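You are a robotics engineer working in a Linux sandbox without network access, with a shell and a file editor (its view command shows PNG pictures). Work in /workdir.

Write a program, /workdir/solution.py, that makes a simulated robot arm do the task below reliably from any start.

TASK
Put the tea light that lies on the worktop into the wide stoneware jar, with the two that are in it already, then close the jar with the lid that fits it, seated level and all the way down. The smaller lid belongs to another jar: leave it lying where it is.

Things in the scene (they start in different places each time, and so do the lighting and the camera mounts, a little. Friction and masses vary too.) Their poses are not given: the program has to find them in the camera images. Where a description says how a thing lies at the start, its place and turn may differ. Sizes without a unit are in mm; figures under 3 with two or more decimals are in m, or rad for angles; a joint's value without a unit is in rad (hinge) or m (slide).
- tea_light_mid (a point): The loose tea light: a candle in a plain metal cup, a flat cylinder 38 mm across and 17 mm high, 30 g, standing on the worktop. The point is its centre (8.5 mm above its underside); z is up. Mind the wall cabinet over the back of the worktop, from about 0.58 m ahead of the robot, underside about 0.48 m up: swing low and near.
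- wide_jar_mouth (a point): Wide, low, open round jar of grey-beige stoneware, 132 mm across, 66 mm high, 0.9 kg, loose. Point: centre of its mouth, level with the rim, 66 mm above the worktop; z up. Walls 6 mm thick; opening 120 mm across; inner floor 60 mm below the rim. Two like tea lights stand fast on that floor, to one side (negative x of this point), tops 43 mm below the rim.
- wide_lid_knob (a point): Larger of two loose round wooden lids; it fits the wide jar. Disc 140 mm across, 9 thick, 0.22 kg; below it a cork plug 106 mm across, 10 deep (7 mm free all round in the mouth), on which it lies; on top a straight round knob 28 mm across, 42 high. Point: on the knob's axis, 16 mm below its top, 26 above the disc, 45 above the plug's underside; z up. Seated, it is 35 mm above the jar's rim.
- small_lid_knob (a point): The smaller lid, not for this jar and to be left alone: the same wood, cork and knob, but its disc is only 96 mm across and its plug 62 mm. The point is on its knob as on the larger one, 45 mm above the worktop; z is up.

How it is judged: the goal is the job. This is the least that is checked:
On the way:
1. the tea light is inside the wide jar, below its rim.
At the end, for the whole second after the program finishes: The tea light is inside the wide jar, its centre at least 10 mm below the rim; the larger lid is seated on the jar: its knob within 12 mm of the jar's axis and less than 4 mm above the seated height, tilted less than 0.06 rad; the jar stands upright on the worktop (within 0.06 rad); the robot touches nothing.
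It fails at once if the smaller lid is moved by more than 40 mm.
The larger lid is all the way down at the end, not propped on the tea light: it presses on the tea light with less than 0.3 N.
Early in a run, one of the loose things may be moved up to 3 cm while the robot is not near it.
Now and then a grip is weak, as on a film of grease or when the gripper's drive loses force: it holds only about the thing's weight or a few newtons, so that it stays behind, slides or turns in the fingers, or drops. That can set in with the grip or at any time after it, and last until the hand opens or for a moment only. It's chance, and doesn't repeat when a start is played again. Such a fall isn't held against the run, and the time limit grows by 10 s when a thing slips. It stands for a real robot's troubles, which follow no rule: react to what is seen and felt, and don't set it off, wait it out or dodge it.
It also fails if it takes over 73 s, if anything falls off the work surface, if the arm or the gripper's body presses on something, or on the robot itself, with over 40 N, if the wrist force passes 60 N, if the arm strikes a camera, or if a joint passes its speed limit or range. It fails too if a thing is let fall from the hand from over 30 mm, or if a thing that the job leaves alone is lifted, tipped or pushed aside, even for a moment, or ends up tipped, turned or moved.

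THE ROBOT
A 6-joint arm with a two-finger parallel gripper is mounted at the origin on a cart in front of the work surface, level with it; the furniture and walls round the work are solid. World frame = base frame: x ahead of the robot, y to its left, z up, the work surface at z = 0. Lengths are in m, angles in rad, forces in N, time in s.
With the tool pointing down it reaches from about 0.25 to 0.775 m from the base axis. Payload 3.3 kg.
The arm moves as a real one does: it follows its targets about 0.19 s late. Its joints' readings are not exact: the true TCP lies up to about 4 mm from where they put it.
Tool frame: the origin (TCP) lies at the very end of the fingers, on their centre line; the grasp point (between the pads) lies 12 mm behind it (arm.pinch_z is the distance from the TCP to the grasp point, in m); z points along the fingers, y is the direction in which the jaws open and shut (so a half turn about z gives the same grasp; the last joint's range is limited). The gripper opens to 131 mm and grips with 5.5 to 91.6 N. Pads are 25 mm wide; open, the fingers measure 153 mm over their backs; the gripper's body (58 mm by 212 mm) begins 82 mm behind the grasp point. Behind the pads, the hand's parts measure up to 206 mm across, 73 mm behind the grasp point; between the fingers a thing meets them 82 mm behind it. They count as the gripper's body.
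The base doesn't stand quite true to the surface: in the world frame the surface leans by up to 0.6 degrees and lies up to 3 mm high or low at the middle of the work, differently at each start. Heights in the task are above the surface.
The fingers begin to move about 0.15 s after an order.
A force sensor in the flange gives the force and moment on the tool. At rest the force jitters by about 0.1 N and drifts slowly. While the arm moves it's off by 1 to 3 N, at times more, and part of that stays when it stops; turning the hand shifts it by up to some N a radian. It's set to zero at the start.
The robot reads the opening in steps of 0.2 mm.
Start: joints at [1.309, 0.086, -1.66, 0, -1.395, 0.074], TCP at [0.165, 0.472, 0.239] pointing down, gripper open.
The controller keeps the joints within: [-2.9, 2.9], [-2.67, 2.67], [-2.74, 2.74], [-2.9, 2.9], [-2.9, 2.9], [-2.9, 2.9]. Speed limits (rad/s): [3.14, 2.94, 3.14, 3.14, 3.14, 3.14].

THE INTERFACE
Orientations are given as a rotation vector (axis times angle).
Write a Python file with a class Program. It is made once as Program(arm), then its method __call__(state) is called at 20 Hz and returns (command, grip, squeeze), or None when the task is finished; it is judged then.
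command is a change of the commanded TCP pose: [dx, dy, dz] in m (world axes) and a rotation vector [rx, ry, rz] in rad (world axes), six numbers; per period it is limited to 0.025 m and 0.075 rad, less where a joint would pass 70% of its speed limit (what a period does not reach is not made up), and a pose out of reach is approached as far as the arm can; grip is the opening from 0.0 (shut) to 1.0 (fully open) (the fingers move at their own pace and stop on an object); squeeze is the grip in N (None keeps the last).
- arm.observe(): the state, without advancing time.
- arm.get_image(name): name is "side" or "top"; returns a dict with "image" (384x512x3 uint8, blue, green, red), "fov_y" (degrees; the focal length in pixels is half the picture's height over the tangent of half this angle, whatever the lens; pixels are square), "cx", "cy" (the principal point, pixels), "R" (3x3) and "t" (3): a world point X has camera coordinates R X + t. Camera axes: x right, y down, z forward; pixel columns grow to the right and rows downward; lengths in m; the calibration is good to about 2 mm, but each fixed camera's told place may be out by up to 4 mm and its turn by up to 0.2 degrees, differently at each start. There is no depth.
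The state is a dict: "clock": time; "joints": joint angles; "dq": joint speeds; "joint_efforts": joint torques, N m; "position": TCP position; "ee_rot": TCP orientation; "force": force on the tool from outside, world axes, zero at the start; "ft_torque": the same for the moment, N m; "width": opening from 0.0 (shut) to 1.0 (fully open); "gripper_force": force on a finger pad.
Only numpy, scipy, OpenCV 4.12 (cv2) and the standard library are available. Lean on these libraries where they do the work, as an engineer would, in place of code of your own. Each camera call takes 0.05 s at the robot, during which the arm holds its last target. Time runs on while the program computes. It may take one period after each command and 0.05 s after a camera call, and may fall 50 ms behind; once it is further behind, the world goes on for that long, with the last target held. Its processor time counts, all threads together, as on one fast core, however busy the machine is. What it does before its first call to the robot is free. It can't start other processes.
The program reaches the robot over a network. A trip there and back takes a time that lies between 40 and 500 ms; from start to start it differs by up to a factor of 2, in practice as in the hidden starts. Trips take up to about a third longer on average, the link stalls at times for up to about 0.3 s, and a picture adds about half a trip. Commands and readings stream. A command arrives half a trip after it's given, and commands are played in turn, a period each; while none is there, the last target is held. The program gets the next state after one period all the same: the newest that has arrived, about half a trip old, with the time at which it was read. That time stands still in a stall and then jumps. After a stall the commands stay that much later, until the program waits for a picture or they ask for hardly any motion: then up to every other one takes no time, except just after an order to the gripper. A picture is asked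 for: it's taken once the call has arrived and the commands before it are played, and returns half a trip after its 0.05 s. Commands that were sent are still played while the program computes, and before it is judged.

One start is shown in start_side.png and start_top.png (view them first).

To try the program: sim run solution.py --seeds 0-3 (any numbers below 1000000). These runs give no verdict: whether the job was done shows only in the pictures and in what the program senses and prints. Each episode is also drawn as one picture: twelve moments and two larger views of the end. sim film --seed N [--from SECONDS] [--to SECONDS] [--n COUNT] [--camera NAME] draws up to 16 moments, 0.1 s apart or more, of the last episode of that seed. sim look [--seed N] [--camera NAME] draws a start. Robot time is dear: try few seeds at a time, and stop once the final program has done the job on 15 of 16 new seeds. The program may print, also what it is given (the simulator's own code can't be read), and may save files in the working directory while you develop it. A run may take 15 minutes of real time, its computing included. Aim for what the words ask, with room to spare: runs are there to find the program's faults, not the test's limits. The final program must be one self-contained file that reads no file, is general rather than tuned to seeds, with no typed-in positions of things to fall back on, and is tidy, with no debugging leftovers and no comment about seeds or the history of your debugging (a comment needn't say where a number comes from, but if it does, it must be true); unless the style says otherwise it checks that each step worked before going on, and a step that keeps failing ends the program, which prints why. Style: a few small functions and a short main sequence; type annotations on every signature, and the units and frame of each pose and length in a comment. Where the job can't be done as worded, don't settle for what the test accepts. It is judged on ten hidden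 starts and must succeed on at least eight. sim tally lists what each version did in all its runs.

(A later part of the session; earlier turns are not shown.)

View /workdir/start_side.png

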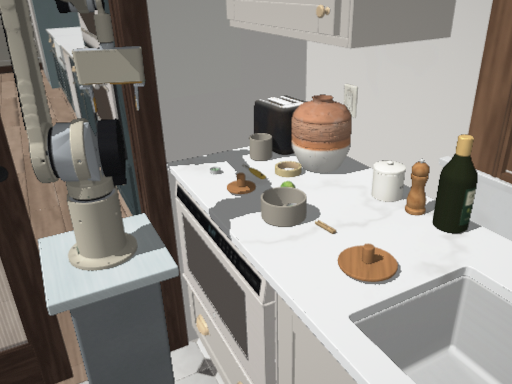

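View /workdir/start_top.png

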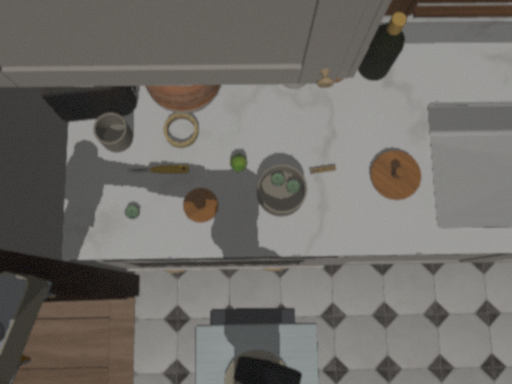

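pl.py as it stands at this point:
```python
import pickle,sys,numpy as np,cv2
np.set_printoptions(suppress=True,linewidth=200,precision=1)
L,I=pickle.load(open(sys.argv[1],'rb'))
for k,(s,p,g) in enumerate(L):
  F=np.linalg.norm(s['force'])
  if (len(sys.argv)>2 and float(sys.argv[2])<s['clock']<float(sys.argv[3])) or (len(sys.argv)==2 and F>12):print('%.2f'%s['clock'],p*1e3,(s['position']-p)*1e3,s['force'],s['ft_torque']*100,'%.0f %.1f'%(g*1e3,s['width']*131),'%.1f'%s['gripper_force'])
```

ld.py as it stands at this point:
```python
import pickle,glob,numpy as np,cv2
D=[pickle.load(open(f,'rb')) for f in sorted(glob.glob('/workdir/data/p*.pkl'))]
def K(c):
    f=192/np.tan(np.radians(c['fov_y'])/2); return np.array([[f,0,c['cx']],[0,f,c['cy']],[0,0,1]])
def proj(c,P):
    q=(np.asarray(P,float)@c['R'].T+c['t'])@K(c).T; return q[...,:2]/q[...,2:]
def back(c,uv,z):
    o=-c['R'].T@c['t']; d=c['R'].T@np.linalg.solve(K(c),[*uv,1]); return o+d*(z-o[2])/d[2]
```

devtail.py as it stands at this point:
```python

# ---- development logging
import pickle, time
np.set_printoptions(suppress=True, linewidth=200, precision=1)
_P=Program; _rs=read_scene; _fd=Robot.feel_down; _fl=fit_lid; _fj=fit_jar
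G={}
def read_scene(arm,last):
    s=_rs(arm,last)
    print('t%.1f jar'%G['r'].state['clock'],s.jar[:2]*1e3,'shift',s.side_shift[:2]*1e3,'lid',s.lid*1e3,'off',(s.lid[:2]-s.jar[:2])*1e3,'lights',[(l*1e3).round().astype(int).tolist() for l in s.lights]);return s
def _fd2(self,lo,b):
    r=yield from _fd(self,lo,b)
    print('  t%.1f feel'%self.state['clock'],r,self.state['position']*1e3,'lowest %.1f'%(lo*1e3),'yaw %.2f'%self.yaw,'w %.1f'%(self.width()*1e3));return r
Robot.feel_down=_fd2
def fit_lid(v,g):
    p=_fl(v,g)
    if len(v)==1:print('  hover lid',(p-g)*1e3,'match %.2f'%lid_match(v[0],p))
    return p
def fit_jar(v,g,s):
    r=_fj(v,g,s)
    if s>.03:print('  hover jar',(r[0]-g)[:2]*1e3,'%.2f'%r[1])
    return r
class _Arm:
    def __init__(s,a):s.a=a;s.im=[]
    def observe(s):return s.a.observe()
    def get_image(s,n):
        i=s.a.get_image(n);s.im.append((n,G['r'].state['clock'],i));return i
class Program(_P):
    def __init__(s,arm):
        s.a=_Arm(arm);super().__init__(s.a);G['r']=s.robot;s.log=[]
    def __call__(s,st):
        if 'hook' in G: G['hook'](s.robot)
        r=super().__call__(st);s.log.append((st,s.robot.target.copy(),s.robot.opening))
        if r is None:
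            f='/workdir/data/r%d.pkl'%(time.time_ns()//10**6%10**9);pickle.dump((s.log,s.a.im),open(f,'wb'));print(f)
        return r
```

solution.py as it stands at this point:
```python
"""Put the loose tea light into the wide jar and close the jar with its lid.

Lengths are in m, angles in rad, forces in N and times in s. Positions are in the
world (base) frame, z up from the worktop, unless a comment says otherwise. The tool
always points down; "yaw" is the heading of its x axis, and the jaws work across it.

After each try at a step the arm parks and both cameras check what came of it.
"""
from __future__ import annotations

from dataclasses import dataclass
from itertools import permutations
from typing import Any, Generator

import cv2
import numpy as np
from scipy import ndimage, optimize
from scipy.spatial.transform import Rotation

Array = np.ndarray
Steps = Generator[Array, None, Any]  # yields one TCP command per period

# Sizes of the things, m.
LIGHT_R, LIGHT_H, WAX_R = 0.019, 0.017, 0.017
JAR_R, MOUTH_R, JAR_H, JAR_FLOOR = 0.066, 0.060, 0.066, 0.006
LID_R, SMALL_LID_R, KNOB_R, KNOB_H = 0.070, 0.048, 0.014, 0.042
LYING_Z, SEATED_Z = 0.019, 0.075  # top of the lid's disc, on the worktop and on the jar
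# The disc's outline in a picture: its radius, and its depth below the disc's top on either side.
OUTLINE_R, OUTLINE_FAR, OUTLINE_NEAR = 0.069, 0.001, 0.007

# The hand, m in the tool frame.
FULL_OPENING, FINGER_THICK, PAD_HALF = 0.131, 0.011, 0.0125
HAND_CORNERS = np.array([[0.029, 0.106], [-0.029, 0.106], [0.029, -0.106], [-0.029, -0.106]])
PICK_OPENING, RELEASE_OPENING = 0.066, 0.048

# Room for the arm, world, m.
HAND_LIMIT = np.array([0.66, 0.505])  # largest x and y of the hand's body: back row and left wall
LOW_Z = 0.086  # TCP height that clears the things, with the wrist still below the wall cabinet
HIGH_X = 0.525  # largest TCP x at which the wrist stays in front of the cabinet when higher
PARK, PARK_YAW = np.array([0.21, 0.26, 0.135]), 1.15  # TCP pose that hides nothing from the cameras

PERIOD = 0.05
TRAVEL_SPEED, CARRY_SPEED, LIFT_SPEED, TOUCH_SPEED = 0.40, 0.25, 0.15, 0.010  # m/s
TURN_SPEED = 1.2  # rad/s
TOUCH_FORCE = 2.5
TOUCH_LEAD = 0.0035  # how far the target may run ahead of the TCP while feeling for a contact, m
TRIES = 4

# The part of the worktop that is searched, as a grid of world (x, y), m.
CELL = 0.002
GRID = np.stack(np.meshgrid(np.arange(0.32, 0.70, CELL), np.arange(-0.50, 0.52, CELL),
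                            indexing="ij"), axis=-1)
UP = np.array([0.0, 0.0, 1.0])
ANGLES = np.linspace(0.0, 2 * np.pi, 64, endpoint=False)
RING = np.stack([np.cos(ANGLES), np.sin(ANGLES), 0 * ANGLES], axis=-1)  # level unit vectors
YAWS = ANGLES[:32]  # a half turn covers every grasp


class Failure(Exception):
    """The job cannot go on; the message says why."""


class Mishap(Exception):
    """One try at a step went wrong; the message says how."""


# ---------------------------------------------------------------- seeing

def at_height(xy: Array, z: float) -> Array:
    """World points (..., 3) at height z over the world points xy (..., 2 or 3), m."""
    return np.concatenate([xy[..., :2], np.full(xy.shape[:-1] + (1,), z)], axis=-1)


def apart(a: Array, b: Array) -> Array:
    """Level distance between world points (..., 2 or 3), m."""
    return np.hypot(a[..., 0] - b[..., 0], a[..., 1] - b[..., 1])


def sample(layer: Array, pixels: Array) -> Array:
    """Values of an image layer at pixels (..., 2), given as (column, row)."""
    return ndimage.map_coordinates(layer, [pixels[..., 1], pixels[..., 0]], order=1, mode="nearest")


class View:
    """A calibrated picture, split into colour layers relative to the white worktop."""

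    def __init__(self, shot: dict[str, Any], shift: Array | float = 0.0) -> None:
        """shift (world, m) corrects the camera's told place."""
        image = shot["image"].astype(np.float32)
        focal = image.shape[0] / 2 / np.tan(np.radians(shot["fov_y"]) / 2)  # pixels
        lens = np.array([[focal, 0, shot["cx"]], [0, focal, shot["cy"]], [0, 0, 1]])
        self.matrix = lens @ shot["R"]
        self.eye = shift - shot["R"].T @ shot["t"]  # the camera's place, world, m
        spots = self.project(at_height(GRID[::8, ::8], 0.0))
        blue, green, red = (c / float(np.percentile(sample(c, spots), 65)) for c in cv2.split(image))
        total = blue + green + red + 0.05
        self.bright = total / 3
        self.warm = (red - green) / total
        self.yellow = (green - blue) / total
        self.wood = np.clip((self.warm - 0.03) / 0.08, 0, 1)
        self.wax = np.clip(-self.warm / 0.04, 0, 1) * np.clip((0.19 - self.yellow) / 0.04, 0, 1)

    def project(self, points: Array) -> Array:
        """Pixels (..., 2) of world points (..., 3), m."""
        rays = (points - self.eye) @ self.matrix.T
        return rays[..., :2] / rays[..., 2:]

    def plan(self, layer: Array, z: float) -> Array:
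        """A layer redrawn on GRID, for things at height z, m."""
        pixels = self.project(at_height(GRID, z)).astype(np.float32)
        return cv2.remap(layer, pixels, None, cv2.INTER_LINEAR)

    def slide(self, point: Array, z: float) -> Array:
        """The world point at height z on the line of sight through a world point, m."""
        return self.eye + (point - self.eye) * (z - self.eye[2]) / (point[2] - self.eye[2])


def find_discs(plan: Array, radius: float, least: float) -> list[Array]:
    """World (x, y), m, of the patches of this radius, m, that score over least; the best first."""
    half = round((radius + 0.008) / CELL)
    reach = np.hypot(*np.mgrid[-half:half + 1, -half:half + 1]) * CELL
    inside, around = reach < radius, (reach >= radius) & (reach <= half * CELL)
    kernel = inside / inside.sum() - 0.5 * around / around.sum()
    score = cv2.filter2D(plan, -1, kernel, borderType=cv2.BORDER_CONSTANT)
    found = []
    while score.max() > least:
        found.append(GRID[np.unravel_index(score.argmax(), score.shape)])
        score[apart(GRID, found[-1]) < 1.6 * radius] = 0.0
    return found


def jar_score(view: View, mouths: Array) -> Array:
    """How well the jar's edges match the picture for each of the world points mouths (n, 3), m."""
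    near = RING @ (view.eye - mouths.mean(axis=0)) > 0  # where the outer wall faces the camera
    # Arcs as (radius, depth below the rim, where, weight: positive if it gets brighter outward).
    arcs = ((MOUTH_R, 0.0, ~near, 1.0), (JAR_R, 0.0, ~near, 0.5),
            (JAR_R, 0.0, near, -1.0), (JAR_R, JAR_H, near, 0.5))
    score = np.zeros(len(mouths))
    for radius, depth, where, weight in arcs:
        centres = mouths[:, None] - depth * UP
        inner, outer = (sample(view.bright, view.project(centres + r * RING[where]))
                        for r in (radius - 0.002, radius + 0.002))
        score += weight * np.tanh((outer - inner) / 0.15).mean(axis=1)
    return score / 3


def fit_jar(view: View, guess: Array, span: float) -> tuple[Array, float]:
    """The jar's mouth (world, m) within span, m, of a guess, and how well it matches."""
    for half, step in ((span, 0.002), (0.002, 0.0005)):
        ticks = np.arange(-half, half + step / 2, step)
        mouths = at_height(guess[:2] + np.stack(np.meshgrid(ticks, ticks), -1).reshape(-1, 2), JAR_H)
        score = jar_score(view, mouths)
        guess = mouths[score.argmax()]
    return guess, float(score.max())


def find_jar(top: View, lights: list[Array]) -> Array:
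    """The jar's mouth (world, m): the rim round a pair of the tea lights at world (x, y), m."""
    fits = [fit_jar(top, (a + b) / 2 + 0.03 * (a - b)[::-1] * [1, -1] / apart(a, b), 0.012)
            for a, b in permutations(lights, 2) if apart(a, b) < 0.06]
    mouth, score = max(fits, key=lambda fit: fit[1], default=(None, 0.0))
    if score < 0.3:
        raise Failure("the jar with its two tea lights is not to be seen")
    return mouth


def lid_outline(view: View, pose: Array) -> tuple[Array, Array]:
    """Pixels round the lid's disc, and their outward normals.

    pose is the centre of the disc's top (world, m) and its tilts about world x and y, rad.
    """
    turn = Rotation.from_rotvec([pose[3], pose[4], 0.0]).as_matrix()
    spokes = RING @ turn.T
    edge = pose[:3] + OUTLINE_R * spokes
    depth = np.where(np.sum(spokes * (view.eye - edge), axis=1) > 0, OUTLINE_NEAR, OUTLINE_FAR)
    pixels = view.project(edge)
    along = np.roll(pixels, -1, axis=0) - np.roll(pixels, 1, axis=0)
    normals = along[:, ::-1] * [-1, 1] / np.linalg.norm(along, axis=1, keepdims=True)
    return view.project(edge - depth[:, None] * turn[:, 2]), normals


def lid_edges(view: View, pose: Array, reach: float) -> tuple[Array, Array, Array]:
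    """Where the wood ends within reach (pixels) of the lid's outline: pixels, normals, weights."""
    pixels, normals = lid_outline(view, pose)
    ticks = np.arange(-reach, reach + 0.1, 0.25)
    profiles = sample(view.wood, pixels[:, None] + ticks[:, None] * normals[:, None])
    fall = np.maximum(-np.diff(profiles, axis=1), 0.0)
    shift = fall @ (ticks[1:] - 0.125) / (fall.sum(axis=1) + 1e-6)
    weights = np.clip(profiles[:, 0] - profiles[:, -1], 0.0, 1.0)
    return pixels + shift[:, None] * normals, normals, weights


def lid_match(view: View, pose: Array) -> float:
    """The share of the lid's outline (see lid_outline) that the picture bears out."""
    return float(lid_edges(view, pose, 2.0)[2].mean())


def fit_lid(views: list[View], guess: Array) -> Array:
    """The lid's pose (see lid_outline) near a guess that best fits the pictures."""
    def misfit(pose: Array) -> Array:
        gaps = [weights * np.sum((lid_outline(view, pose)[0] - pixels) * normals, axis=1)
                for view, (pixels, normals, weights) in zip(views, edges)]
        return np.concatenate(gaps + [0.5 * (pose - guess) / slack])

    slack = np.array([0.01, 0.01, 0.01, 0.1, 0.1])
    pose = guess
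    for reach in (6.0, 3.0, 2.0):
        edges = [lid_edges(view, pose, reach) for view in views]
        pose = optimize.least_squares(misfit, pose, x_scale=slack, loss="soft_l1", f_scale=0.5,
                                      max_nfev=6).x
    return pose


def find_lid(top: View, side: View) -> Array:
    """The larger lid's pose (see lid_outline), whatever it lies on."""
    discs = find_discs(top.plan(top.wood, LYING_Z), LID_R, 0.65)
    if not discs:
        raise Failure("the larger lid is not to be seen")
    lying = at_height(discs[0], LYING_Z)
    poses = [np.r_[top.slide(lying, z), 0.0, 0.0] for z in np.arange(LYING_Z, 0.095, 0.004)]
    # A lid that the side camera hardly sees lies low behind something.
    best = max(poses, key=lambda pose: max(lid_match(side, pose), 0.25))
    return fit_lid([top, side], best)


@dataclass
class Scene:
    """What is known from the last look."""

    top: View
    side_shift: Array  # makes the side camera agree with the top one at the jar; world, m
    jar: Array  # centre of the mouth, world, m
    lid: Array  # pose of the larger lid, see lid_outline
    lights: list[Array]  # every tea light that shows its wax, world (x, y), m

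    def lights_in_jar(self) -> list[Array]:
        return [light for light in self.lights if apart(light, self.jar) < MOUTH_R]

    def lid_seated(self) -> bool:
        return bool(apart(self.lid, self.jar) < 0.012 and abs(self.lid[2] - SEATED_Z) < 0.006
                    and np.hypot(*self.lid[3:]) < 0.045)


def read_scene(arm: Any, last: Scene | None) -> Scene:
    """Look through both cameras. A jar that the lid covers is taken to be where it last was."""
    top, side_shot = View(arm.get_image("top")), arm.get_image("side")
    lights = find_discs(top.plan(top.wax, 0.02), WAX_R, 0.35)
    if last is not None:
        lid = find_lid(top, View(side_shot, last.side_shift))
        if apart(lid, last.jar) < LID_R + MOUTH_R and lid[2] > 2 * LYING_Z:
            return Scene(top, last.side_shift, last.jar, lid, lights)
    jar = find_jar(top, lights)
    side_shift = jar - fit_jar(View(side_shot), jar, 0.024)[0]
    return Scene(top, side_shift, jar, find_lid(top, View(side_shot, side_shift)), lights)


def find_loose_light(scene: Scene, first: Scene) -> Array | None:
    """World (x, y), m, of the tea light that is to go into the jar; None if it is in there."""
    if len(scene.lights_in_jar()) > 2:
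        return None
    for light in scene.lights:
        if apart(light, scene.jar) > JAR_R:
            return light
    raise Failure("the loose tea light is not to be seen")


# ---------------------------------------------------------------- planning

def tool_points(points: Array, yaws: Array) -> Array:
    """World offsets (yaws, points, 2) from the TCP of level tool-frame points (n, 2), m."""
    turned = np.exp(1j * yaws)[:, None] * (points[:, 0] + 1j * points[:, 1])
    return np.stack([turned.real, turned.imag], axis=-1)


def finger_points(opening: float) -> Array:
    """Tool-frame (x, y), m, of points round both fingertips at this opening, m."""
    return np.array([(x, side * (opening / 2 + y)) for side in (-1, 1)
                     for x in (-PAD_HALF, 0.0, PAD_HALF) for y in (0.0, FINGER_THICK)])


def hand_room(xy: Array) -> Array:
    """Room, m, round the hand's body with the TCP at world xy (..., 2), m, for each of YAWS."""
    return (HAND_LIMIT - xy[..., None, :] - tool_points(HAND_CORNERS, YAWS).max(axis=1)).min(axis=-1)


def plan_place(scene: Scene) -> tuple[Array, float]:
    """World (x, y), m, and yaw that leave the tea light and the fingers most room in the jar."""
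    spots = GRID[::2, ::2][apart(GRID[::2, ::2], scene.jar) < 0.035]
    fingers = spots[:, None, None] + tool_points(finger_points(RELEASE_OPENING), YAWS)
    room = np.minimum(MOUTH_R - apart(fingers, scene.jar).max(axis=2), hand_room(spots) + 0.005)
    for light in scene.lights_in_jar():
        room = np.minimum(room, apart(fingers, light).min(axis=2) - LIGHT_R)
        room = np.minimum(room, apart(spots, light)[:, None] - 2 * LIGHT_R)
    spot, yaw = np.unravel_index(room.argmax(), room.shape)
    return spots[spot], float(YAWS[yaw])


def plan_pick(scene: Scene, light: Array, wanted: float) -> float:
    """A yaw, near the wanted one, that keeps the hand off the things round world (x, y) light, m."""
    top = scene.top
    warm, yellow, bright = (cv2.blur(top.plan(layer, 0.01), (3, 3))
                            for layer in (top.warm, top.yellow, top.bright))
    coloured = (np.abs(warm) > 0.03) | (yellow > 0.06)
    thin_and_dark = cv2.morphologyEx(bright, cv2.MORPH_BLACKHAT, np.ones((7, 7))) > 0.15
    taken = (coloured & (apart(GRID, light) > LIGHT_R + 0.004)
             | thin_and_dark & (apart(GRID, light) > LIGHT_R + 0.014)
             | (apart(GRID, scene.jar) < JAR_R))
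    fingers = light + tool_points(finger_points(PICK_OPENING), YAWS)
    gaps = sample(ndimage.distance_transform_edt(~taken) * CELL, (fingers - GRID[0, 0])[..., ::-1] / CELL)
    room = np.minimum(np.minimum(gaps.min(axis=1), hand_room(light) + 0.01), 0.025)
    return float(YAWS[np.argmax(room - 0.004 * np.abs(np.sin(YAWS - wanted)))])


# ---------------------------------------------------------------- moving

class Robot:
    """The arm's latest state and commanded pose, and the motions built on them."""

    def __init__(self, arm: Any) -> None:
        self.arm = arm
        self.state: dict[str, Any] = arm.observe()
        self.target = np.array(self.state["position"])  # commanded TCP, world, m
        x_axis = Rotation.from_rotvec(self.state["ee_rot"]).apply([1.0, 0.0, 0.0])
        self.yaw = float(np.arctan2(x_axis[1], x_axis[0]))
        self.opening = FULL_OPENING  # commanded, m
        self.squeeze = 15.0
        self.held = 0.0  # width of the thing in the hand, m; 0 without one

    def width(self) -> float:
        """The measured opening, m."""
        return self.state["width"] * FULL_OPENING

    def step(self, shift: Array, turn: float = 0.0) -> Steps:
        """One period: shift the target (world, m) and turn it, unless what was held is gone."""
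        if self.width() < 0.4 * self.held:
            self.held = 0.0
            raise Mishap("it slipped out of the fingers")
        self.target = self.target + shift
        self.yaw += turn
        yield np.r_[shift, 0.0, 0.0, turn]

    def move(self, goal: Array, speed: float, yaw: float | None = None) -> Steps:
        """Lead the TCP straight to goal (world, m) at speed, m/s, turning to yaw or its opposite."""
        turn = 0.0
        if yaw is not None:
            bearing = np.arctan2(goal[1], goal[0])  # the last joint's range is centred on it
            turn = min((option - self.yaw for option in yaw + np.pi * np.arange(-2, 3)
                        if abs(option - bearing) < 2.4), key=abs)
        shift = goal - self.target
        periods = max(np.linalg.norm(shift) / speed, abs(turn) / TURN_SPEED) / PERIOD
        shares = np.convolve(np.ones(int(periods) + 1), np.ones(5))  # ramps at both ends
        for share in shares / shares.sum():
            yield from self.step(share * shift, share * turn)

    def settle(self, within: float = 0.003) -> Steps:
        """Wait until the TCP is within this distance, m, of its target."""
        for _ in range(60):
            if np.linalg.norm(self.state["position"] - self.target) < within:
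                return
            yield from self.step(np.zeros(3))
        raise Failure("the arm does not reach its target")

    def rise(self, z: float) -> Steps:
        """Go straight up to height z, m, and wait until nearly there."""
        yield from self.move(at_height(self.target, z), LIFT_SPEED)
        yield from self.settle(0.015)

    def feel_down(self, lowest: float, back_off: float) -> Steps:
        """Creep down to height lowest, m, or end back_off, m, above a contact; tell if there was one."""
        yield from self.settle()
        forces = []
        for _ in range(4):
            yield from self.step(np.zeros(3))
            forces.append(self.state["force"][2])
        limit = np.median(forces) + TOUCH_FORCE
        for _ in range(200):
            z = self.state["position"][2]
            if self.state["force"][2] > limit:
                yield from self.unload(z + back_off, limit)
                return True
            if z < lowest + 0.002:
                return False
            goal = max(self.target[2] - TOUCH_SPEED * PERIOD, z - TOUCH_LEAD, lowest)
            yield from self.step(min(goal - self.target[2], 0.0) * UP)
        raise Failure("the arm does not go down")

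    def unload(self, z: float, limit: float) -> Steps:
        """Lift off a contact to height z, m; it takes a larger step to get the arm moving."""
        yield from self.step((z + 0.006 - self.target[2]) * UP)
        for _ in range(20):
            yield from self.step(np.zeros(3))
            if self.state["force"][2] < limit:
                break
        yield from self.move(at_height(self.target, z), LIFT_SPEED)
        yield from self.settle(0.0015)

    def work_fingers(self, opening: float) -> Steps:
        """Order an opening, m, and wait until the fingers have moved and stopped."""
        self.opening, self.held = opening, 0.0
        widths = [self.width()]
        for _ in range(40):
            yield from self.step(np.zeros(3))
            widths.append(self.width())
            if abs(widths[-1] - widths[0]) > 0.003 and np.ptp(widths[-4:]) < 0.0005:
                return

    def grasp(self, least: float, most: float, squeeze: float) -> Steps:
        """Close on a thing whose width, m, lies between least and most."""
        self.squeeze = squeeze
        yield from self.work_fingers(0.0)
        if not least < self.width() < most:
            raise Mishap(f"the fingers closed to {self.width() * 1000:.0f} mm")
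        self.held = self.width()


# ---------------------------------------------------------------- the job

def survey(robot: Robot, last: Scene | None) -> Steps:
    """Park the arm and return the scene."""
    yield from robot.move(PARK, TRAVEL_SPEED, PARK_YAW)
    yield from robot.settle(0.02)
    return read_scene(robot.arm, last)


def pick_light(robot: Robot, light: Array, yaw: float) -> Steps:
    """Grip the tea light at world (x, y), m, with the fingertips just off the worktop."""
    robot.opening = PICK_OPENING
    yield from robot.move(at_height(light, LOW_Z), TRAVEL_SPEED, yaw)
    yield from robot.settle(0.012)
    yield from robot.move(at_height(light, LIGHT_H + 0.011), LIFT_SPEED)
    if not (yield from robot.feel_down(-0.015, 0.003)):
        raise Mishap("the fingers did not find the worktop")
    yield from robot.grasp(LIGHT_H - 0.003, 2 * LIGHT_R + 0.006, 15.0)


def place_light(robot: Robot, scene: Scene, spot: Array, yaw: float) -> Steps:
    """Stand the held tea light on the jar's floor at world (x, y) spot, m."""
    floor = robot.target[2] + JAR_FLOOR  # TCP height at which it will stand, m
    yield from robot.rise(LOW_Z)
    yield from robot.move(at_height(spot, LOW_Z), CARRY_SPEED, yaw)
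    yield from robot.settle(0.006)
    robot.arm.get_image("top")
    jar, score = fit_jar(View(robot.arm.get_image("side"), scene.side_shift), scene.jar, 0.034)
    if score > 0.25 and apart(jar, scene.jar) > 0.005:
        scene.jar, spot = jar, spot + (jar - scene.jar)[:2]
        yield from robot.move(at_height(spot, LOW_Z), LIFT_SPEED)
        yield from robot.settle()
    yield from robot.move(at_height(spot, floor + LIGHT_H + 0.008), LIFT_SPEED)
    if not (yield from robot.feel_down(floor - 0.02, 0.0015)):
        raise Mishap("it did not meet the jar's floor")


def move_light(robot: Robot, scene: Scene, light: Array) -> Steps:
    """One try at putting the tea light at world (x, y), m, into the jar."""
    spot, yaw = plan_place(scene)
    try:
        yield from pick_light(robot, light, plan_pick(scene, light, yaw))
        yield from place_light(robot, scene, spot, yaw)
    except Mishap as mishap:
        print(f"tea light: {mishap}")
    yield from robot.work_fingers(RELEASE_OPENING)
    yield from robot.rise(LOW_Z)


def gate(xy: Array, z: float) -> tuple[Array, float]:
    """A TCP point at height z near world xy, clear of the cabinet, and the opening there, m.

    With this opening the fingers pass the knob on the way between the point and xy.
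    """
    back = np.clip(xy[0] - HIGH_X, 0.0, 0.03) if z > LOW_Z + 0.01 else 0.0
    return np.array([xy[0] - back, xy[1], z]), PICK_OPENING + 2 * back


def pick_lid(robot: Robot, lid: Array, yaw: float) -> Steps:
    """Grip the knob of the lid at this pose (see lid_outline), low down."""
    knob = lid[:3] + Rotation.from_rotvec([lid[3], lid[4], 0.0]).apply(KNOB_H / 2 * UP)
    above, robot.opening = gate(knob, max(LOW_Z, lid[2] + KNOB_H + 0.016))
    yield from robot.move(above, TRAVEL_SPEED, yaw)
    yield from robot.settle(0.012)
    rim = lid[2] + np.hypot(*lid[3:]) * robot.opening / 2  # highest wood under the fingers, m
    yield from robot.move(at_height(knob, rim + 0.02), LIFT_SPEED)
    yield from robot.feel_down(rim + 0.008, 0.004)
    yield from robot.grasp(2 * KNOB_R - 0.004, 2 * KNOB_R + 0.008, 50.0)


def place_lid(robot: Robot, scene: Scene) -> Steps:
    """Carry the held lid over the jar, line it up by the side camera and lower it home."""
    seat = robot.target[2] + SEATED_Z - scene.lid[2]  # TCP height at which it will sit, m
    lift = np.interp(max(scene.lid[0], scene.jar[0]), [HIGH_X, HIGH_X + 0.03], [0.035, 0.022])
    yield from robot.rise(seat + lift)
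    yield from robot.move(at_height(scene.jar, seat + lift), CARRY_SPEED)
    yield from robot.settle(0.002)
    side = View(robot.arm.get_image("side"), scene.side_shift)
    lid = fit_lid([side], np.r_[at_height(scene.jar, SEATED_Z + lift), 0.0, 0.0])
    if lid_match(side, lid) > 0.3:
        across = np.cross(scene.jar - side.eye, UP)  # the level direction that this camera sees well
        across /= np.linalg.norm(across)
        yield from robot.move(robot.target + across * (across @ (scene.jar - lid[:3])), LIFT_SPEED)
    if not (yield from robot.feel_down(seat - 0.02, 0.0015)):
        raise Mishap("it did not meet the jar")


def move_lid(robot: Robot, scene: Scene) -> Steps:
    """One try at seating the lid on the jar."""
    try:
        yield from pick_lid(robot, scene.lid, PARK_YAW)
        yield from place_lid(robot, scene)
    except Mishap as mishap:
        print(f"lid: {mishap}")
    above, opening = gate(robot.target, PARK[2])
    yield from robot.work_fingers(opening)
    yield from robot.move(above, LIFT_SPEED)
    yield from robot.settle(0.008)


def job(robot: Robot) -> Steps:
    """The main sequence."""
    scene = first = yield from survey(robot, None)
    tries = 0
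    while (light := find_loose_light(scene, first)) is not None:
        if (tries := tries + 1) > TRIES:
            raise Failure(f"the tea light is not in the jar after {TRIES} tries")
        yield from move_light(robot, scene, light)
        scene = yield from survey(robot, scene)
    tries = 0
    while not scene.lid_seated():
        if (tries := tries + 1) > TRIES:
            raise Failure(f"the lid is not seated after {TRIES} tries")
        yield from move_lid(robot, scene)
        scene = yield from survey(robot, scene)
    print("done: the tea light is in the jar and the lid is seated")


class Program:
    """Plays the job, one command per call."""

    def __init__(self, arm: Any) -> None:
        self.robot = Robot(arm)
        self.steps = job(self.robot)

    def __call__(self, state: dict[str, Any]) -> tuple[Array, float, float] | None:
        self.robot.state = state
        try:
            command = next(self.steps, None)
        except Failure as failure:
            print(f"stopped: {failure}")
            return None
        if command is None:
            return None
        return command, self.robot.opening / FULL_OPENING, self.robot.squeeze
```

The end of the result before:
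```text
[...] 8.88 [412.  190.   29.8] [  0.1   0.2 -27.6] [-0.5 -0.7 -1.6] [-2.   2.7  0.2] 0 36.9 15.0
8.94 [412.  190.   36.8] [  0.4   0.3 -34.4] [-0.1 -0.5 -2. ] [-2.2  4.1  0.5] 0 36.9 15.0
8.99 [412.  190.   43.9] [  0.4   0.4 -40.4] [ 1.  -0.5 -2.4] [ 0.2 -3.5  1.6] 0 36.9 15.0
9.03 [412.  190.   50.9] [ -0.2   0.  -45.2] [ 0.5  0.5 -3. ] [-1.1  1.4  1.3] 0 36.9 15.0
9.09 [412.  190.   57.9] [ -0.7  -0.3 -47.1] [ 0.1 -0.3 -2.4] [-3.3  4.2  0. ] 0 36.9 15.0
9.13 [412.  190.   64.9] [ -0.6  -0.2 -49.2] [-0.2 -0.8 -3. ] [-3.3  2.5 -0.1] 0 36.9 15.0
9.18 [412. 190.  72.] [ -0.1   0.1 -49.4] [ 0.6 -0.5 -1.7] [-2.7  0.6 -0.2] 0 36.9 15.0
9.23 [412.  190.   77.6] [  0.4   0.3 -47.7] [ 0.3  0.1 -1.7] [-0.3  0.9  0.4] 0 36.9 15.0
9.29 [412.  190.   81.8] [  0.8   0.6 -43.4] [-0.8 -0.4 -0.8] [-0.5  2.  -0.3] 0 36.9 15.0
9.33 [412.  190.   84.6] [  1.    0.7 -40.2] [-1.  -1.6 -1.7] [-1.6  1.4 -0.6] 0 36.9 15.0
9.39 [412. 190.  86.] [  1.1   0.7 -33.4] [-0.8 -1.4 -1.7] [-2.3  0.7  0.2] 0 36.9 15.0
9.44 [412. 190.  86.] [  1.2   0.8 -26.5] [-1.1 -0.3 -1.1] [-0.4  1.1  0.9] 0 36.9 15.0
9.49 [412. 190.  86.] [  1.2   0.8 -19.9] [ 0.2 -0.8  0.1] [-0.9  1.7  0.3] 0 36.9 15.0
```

```bash
cd /workdir; python3 pl.py data/r217338517.pkl; cat > t5.py <<'E'
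from ld import D
import pickle,glob
from solution import *
np.set_printoptions(suppress=True,linewidth=200,precision=3)
for d in D:
    t=View(d['top']);w=t.plan(t.warm,.02);y=t.plan(t.yellow,.02)
    o=[]
    for p in find_discs(np.clip(-w/.04,0,1),.017,.35):
        m=apart(GRID,p)<.012;o.append((np.median(w[m]),np.median(y[m]),np.median((y-w)[m])))
    print(*np.array(sorted(o,key=lambda x:x[2])))
E
python3 t5.py
```

```text
8.47 [ 416.  -132.     7.8] [ 0.1  0.1 -9. ] [ 1.9 -2.7 20.9] [ 58.6 -24.  -12.8] 66 66.0 10.3
8.52 [ 416.  -132.     7.8] [ 0.1  0.1 -9. ] [-0.1 -2.1 23.1] [76.9 12.2 -4.6] 66 66.0 11.4
8.57 [ 416.  -132.     7.8] [ 0.1  0.1 -9. ] [-1.5 -1.6 28.3] [104.2  33.6  -2.9] 66 66.0 14.0
8.62 [ 416.  -132.     7.8] [ 0.1  0.1 -9.1] [-3.6 -0.4 37.2] [140.6  50.4   3. ] 66 66.0 18.5
8.68 [ 416.  -132.     7.8] [ 0.1  0.1 -9.1] [-3.7 -0.5 39. ] [146.3  53.1   3.7] 66 66.0 19.3
18.44 [ 561.5 -389.5   14.3] [ 0.4 -0.3 -7.6] [ 3.  -2.7 13.1] [  8.1  -2.8 -21.5] 0 36.9 15.0
18.50 [ 561.5 -389.5   14.3] [ 0.5 -0.4 -7.6] [ 3.  -2.5 14.5] [ 13.7  -3.3 -22.3] 0 36.9 15.0
18.54 [ 561.5 -389.5   14.3] [ 0.5 -0.4 -7.6] [ 3.  -2.5 14.5] [ 12.5  -3.8 -22. ] 0 36.9 15.0
[-0.067  0.071  0.139] [-0.068  0.072  0.141] [-0.067  0.073  0.141] [-0.101  0.256  0.372] [-0.112  0.299  0.408]
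[-0.066  0.07   0.136] [-0.065  0.071  0.136] [-0.066  0.072  0.138] [-0.091  0.26   0.35 ] [-0.112  0.285  0.393]
[-0.06   0.072  0.132] [-0.061  0.073  0.134] [-0.062  0.073  0.135] [-0.079  0.202  0.28 ] [-0.091  0.294  0.38 ]
[-0.067  0.072  0.139] [-0.067  0.072  0.139] [-0.067  0.073  0.139] [-0.083  0.24   0.328] [-0.114  0.289  0.402]
[-0.044  0.106  0.15 ] [-0.044  0.107  0.151] [-0.046  0.108  0.154] [-0.068  0.243  0.32 ] [-0.091  0.329  0.419]
[-0.055  0.094  0.149] [-0.055  0.094  0.15 ] [-0.056  0.095  0.15 ] [-0.075  0.255  0.335] [-0.109  0.316  0.425]
[-0.054  0.071  0.124] [-0.054  0.071  0.125] [-0.059  0.075  0.133] [-0.058  0.151  0.213] [-0.076  0.187  0.268]
[-0.061  0.085  0.146] [-0.062  0.086  0.148] [-0.062  0.087  0.149] [-0.09   0.274  0.372] [-0.113  0.308  0.419]
[-0.036  0.119  0.155] [-0.037  0.119  0.155] [-0.036  0.119  0.156] [-0.056  0.192  0.242] [-0.066  0.325  0.391]
[-0.057  0.088  0.146] [-0.058  0.089  0.147] [-0.059  0.09   0.149] [-0.084  0.263  0.359] [-0.105  0.316  0.42 ]
[-0.056  0.06   0.116] [-0.056  0.061  0.117] [-0.06   0.065  0.125] [-0.063  0.14   0.2  ] [-0.079  0.192  0.271]
[-0.065  0.067  0.131] [-0.064  0.069  0.133] [-0.068  0.073  0.142] [-0.111  0.258  0.373] [-0.1    0.292  0.391]
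[-0.063  0.083  0.146] [-0.063  0.083  0.146] [-0.064  0.084  0.148] [-0.089  0.271  0.375] [-0.112  0.308  0.417]
[-0.054  0.059  0.113] [-0.06   0.065  0.124] [-0.06   0.065  0.124] [-0.063  0.144  0.208] [-0.076  0.204  0.279]
[-0.067  0.073  0.139] [-0.067  0.072  0.139] [-0.067  0.073  0.14 ] [-0.091  0.253  0.359] [-0.108  0.296  0.398]
[-0.048  0.076  0.125] [-0.05   0.079  0.129] [-0.05   0.079  0.129] [-0.049  0.131  0.182] [-0.072  0.217  0.288]
```

```bash
cd /workdir; python3 - <<'E'
s=open('solution.py').read()
a=s.index("def jar_score");b=s.index("def find_jar")
s=s[:a]+'''def jar_score(view: View, mouths: Array, covered: bool) -> Array:
    """How well the jar's edges match the picture for each of the world points mouths (n, 3), m."""
    towards = view.eye - mouths.mean(axis=0)
    near, far = RING[RING @ towards > 0], RING[RING @ towards <= 0]
    across = np.cross(towards, UP) / np.hypot(*towards[:2])
    flanks = np.repeat([across, -across], 8, axis=0)
    # Edges as (outward directions, radius, depth below the rim, weight); a positive weight
    # means that the picture gets brighter outward. The flanks only show from the side.
    edges = [(near, JAR_R, JAR_H, 0.5),
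             (flanks, JAR_R, np.tile(np.linspace(0.015, 0.06, 8), 2)[:, None],
              np.hypot(*towards[:2]) / np.linalg.norm(towards))]
    if not covered:
        edges += [(far, MOUTH_R, 0.0, 1.0), (far, JAR_R, 0.0, 0.5), (near, JAR_R, 0.0, -1.0)]
    score = np.zeros(len(mouths))
    for outward, radius, depth, weight in edges:
        inner, outer = (sample(view.bright, view.project(mouths[:, None] - depth * UP + r * outward))
                        for r in (radius - 0.002, radius + 0.002))
        score += weight * np.tanh((outer - inner) / 0.15).mean(axis=1)
    return score / sum(abs(edge[3]) for edge in edges)


def fit_jar(view: View, guess: Array, span: float, covered: bool = False) -> tuple[Array, float]:
    """The jar's mouth (world, m) within span, m, of a guess, and how well it matches."""
    for half, step in ((span, 0.002), (0.002, 0.0005)):
        ticks = np.arange(-half, half + step / 2, step)
        mouths = at_height(guess[:2] + np.stack(np.meshgrid(ticks, ticks), -1).reshape(-1, 2), JAR_H)
        score = jar_score(view, mouths, covered)
        guess = mouths[score.argmax()]
    return guess, float(score.max())


def track_jar(side: View, jar: Array, covered: bool) -> Array:
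    """The jar's mouth (world, m): where it was, unless the side view clearly shows it moved."""
    mouth, score = fit_jar(side, jar, 0.034, covered)
    return mouth if score > fit_jar(side, jar, 0.0, covered)[1] + 0.08 else jar


'''+s[b:]
s=s.replace('''        self.wax = np.clip(-self.warm / 0.04, 0, 1) * np.clip((0.19 - self.yellow) / 0.04, 0, 1)
''','''        greenness = cv2.blur(self.yellow - self.warm, (3, 3))
        vivid = cv2.dilate(greenness, np.ones((7, 7))) > 0.21  # the wax is paler than fruit
        self.wax = np.clip((greenness - 0.05) / 0.04, 0, 1) * np.clip(-self.warm / 0.015, 0, 1) * ~vivid
''').replace("np.ones((7, 7))) > 0.21","np.ones((7, 7))) > 0.21")
open('solution.py','w').write(s)
E
cat > t6.py <<'E'
from ld import D
import pickle,glob
from solution import *
np.set_printoptions(suppress=True,linewidth=200,precision=1)
class A:
    def __init__(s,t,d):s.d={'top':t,'side':d}
    def get_image(s,n):return s.d[n]
for d in D:
    s=read_scene(A(d['top'],d['side']),None);sd=View(d['side'],s.side_shift)
    c,sc=fit_jar(sd,s.jar,.034,True)
    print(len(s.lights),len(find_discs(s.top.plan(s.top.wax,.02),WAX_R,.15)),len(find_discs(s.top.plan(s.top.wax,.02),WAX_R,.6)),s.jar*1e3,'%.2f'%fit_jar(s.top,s.jar,0)[1],s.side_shift*1e3,s.lid*1e3,'cov',(c-s.jar)*1e3,'%.2f %.2f'%(sc,fit_jar(sd,s.jar,0,True)[1]))
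for f in sorted(glob.glob('data/r*.pkl')):
    L,I=pickle.load(open(f,'rb'));S=[i[2] for i in I if i[0]=='side'];T=[i[2] for i in I if i[0]=='top']
    s0=read_scene(A(T[0],S[0]),None);s1=read_scene(A(T[-2],S[2]),s0);s2=read_scene(A(T[-1],S[-1]),s1)
    h=View(S[1],s0.side_shift);m,sc=fit_jar(h,s0.jar,.034)
    e=View(S[-1],s1.side_shift);c,s3=fit_jar(e,s1.jar,.034,True)
    off=[round(sc-fit_jar(h,s1.jar+.008*RING[k],0)[1],2) for k in(0,11,22,32,43,54)]
    print(len(s1.lights),len(s2.lights),'hover',(m-s1.jar)[:2]*1e3,'%.2f %.2f'%(sc,fit_jar(h,s0.jar,0)[1]),off,'cov',(c-s1.jar)[:2]*1e3,'%.2f %.2f'%(s3,fit_jar(e,s1.jar,0,True)[1]),s2.lid[2:]*1e3)
E
python3 t6.py
```

```text
3 3 3 [428.2 322.5  66. ] 0.65 [-4.5 11.5  0. ] [460.4 -66.9  18.9  -5.7  18.5] cov [1. 5. 0.] 0.91 0.89
3 3 3 [520.   53.4  66. ] 0.65 [6.5 1.  0. ] [432.6 351.8  22.2  -9.5  15.9] cov [ 6.  10.5  0. ] 0.82 0.79
3 3 3 [471.9 110.8  66. ] 0.63 [ 2.  -8.5  0. ] [ 493.7 -106.4   17.     6.7    7.5] cov [3.  5.5 0. ] 0.82 0.80
3 3 3 [433.7  70.4  66. ] 0.58 [ 4. 11.  0.] [503.8 -91.6  20.5 -21.   14. ] cov [2.5 4.  0. ] 0.92 0.90
3 3 3 [ 533.  -358.5   66. ] 0.71 [0.  4.5 0. ] [472.3 136.5  23.8   0.3   8.6] cov [3. 4. 0.] 1.00 0.99
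3 3 3 [409.2 179.6  66. ] 0.68 [-3.  -0.5  0. ] [ 496.5 -132.5   19.5  -15.    18.7] cov [-1.  -0.5  0. ] 0.91 0.91
3 3 3 [ 466.7 -176.5   66. ] 0.67 [-4.  -8.5  0. ] [444.5  84.6  19.5  -9.1  12.6] cov [2.5 4.  0. ] 0.95 0.94
3 3 3 [ 434.6 -153.4   66. ] 0.69 [ 5.5 -0.5  0. ] [461.5 158.   21.  -13.   -0.4] cov [2.5 4.  0. ] 0.98 0.97
3 3 3 [ 445.7 -101.5   66. ] 0.66 [-1.   8.5  0. ] [451.  110.6  19.5 -37.4   6.9] cov [1.5 6.  0. ] 0.91 0.88
3 3 3 [478.1 230.2  66. ] 0.71 [12.   3.5  0. ] [487.   28.7  20.7 -37.9  31. ] cov [2. 6. 0.] 0.82 0.78
3 3 3 [469.2  -5.6  66. ] 0.57 [-0.5 -8.   0. ] [ 530.9 -162.3   16.8   -3.6   26.3] cov [1.5 3.5 0. ] 0.94 0.93
3 3 3 [440.  -57.4  66. ] 0.60 [-5.5 -2.5  0. ] [472.7 397.3  19.  -37.4  17.2] cov [2. 3. 0.] 0.74 0.73
3 3 3 [495.8 -44.5  66. ] 0.69 [ 4.5 -0.5  0. ] [434.6 325.2  15.6 -24.1   6.8] cov [2.5 4.  0. ] 0.99 0.98
3 3 3 [464.9 407.8  66. ] 0.68 [ 2.  -2.5  0. ] [510.7  87.6  17.1  -7.2  19.9] cov [1.5 5.  0. ] 0.91 0.88
3 3 3 [457.2 175.9  66. ] 0.61 [ 2.5 12.   0. ] [ 406.2 -154.8   20.3  -15.6    7.7] cov [2.  4.5 0. ] 0.77 0.75
3 3 3 [452.4  49.6  66. ] 0.62 [ 4.5 12.5  0. ] [420.6 394.4  20.6 -11.7   7.3] cov [2. 7. 0.] 0.89 0.76
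3 0 hover [ 0.4 -4.2] 0.35 0.35 [0.03, 0.05, 0.24, 0.26, 0.02, 0.03] cov [4. 8.] 0.79 0.76 [76.   1.7 -5.6]
3 0 hover [1.5 4.5] 0.40 0.40 [0.21, 0.0, 0.09, 0.15, 0.1, 0.19] cov [2.  6.5] 0.88 0.84 [74.9  7.8  7.5]
3 0 hover [ 4.5 -2.5] 0.54 0.23 [0.03, 0.12, 0.42, 0.45, 0.15, 0.01] cov [2. 5.] 0.81 0.80 [75.9 10.6 -8.9]
3 0 hover [1. 2.] 0.51 0.51 [0.26, 0.02, 0.19, 0.25, 0.09, 0.23] cov [-1.5 -3. ] 0.87 0.87 [76.7 -8.7  9.1]
3 0 hover [0.5 1. ] 0.56 0.56 [0.31, 0.08, 0.17, 0.19, 0.13, 0.2] cov [2.  1.5] 0.94 0.94 [ 74.7 -22.2   0.4]
3 0 hover [-0.9  0.1] 0.60 0.05 [0.23, 0.23, 0.47, 0.23, 0.12, 0.31] cov [3.5 3. ] 0.99 0.98 [73.6  9.7 -8.4]
3 0 hover [0.  0.5] 0.57 0.57 [0.34, 0.13, 0.32, 0.23, 0.15, 0.39] cov [2.5 3.5] 0.94 0.93 [74.4  7.5  1.8]
```

```bash
cd /workdir; python3 - <<'E'
s=open('solution.py').read()
s=s.replace('''    return mouth if score > fit_jar(side, jar, 0.0, covered)[1] + 0.08 else jar
''','''    moved = apart(mouth, jar) > (0.012 if covered else 0.005)
    return mouth if moved and score > fit_jar(side, jar, 0.0, covered)[1] + 0.03 else jar
''')
s=s.replace('''    return fit_lid([top, side], best)
''','''    pose = fit_lid([top, side], best)
    if abs(pose[2] - LYING_Z) < 0.008 and np.hypot(*pose[3:]) < 0.07:  # flat on the worktop
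        return np.r_[top.slide(pose[:3], LYING_Z), 0.0, 0.0]
    return pose
''')
s=s.replace('''        lid = find_lid(top, View(side_shot, last.side_shift))
        if apart(lid, last.jar) < LID_R + MOUTH_R and lid[2] > 2 * LYING_Z:
            return Scene(top, last.side_shift, last.jar, lid, lights)
''','''        side = View(side_shot, last.side_shift)
        lid = find_lid(top, side)
        if apart(lid, last.jar) < LID_R + JAR_R and lid[2] > LYING_Z:
            return Scene(top, last.side_shift, track_jar(side, last.jar, True), lid, lights)
''')
s=s.replace("A jar that the lid covers is taken to be where it last was.","A jar that the lid covers is followed from where it last was.")
a=s.index('    robot.arm.get_image("top")\n');b=s.index("        yield from robot.move(at_height(spot, LOW_Z), LIFT_SPEED)")
s=s[:a]+'''    jar = track_jar(View(robot.arm.get_image("side"), scene.side_shift), scene.jar, False)
    if apart(jar, scene.jar) > 0.0:
        scene.jar, spot = jar, spot + (jar - scene.jar)[:2]
'''+s[b:]
s=s.replace("TOUCH_LEAD = 0.0035 ","TOUCH_LEAD = 0.003 ")
open('solution.py','w').write(s)
t=open('devtail.py').read()
t=t.replace("def fit_jar(v,g,s):\n    r=_fj(v,g,s)","def fit_jar(v,g,s,c=False):\n    r=_fj(v,g,s,c)")
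open('devtail.py','w').write(t)
E
cat > droptail.py <<'E'

_P2=Program
class Program(_P2):
    """Drops each thing once, at a given distance from the jar."""
    def __init__(s,arm):
        super().__init__(arm);s.n=0;s.done=set();s.rng=np.random.default_rng()
        s.d={k:s.rng.uniform(*DR[k]) for k in DR}
    def __call__(s,st):
        r=super().__call__(st);R=s.robot
        if r is None:return r
        k='light' if R.held>.032 else 'lid'
        if R.held and k in s.d and k not in s.done and st['position'][2]>.07 and apart(st['position'],G['jar'])<s.d[k]+.06:
            s.done.add(k);s.n=5;s.w=R.held+.006;print('  DROP',k,st['clock'],st['position']*1e3)
        if s.n>0:
            s.n-=1;return r[0],s.w/.131,r[2]
        return r
_rs2=read_scene
def read_scene(a,l):
    s=_rs2(a,l);G['jar']=s.jar;return s
E
(cat solution.py devtail.py; echo "DR={'light':(.05,.16),'lid':(.03,.14)}"; cat droptail.py) > drop.py; sim run drop.py --seeds 7-9
```

```text
seed 7: ran (66.68 s, 0.21 s of it while the program computed)
  peaks (forces smoothed over 0.04 s; joint_speed as a share of its limit): {'wrist_N': 21.64, 'joint_speed': 0.46}
  printed:
    t1.0 jar [ 434.6 -153.4] shift [ 5.5 -0.5] lid [461.9 158.2  19.    0.    0. ] off [ 27.3 311.6] lights [[514, -312], [420, -120], [464, -132]]
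      t10.0 feel True [ 514.  -311.7    4.9] lowest -15.0 yaw 1.37 w 66.0
      DROP light 11.625 [ 515.  -312.3   82.2]
    tea light: it slipped out of the fingers
    t14.7 jar [ 434.6 -153.4] shift [ 5.5 -0.5] lid [484.9 166.3  19.    0.    0. ] off [ 50.3 319.8] lights [[496, -306], [420, -120], [464, -132]]
      t23.7 feel True [ 496.  -305.7    4.7] lowest -15.0 yaw 1.37 w 66.0
      hover jar [1.5 0.5] 0.55
      t32.6 feel True [ 431.9 -171.6   12.9] lowest -10.7 yaw 1.37 w 36.9
    t35.8 jar [ 434.6 -153.4] shift [ 5.5 -0.5] lid [485.  166.3  19.    0.    0. ] off [ 50.4 319.8] lights [[434, -174], [420, -120], [464, -132]]
      t40.3 feel False [485.1 166.5  28.8] lowest 27.0 yaw 1.15 w 66.0
      DROP lid 42.9333 [463.6  31.8 119.7]
    lid: it slipped out of the fingers
    t46.2 jar [ 434.8 -153.8] shift [7.  1.5] lid [476.6 -17.   19.    0.    0. ] off [ 41.8 136.9] lights [[434, -174], [422, -120], [464, -132]]
      t51.1 feel False [476.7 -16.8  29. ] lowest 27.0 yaw 1.15 w 66.0
      hover lid [ 17.6  24.8 -10.7 -10.8  -6. ] match 0.65
      t61.8 feel True [ 432.4 -152.4   84.6] lowest 63.0 yaw 1.15 w 27.0
      hover jar [4. 4.] 0.98
    t64.9 jar [ 434.8 -153.8] shift [7.  1.5] lid [ 434.1 -153.3   76.   -26.2   -0.8] off [-0.7  0.6] lights []
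    done: the tea light is in the jar and the lid is seated
    /workdir/data/r217488571.pkl
seed 8: ran (25.19 s, 0.12 s of it while the program computed)
  peaks (forces smoothed over 0.04 s; joint_speed as a share of its limit): {'wrist_N': 17.12, 'joint_speed': 0.54}
  printed:
    t1.0 jar [ 445.7 -101.5] shift [-1.   8.5] lid [451.1 110.6  19.    0.    0. ] off [  5.4 212.1] lights [[414, 254], [468, -130], [422, -132]]
      t6.6 feel True [414.  253.8  19.6] lowest -15.0 yaw 1.67 w 66.0
    tea light: the fingers closed to 1 mm
    t10.0 jar [ 445.7 -101.5] shift [-1.   8.5] lid [451.1 110.6  19.    0.    0. ] off [  5.4 212.1] lights [[430, 258], [468, -130], [422, -132]]
      t17.6 feel True [430.  258.    5.3] lowest -15.0 yaw 1.67 w 66.0
      DROP light 20.225 [436.3  96.1  87.5]
    tea light: it slipped out of the fingers
    t23.4 jar [ 445.5 -101.5] shift [-1.  9.] lid [451.  110.6  19.    0.    0. ] off [  5.5 212.1] lights [[468, -130], [422, -130]]
    stopped: the loose tea light is not to be seen
    /workdir/data/r217462185.pkl
seed 9: stopped at 83.00 s: out of time (83.0 s, 0.27 s of it while the program computed)
  peaks (forces smoothed over 0.04 s; joint_speed as a share of its limit): {'wrist_N': 24.3, 'joint_speed': 0.52}
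  printed:
    t1.0 jar [478.4 230.3] shift [12.5  3.5] lid [487.5  28.7  19.    0.    0. ] off [   9.1 -201.6] lights [[496, -90], [508, 206], [464, 196]]
      t9.5 feel True [495.9 -89.8   5.1] lowest -15.0 yaw 1.67 w 66.0
    tea light: the fingers closed to 1 mm
    t13.6 jar [478.1 230. ] shift [12.  3.] lid [487.4  28.6  19.    0.    0. ] off [   9.3 -201.4] lights [[498, -58], [508, 206], [464, 198]]
      t22.1 feel True [497.7 -57.8   5.1] lowest -15.0 yaw 1.67 w 66.0
      DROP light 24.4667 [491.2  60.4  88.1]
    tea light: it slipped out of the fingers
    t27.4 jar [477.9 230.3] shift [12.  4.] lid [487.4  28.7  19.    0.    0. ] off [   9.5 -201.6] lights [[494, 138], [508, 206], [464, 196]]
      t35.8 feel True [493.9 138.1   4.5] lowest -15.0 yaw 1.77 w 66.0
      hover jar [0. 1.] 0.52
      t44.9 feel True [475.7 248.2  11.7] lowest -11.0 yaw 1.67 w 36.9
    t47.6 jar [478.1 230.5] shift [12.   3.5] lid [487.4  28.7  19.    0.    0. ] off [   9.3 -201.8] lights [[482, 248], [508, 206], [464, 198]]
      t52.4 feel False [487.5  28.8  28.9] lowest 27.0 yaw 1.15 w 66.0
      DROP lid 54.7917 [485.4 108.1 121.4]
    lid: it slipped out of the fingers
      hover jar [  5. -27.] 0.78
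    t57.4 jar [483.1 203.5] shift [12.   3.5] lid [ 505.4  205.1   83.2 -200.5 -119.7] off [22.3  1.6] lights []
      t62.1 feel False [503.  209.5 100.9] lowest 98.9 yaw 1.15 w 66.0
      hover lid [ 23.5  27.3 -12.4 -93.1 -75.6] match 0.89
      t70.3 feel True [473.4 208.1 107. ] lowest 70.7 yaw 1.15 w 27.9
      hover jar [14.  31.5] 0.80
    t72.9 jar [497.1 235. ] shift [12.   3.5] lid [ 482.7  207.1   81.2 -188.    91.1] off [-14.5 -27.9] lights []
      t77.3 feel False [484.6 211.3  97.9] lowest 96.1 yaw 1.15 w 66.0
      hover lid [  17.2   22.4  -12.1 -151.    47.6] match 0.87
seed 7 drawn, picture: /workdir/pics/film_27_7.png
seed 8 drawn, picture: /workdir/pics/film_27_8.png
seed 9 drawn, picture: /workdir/pics/film_27_9.png
3 run
```

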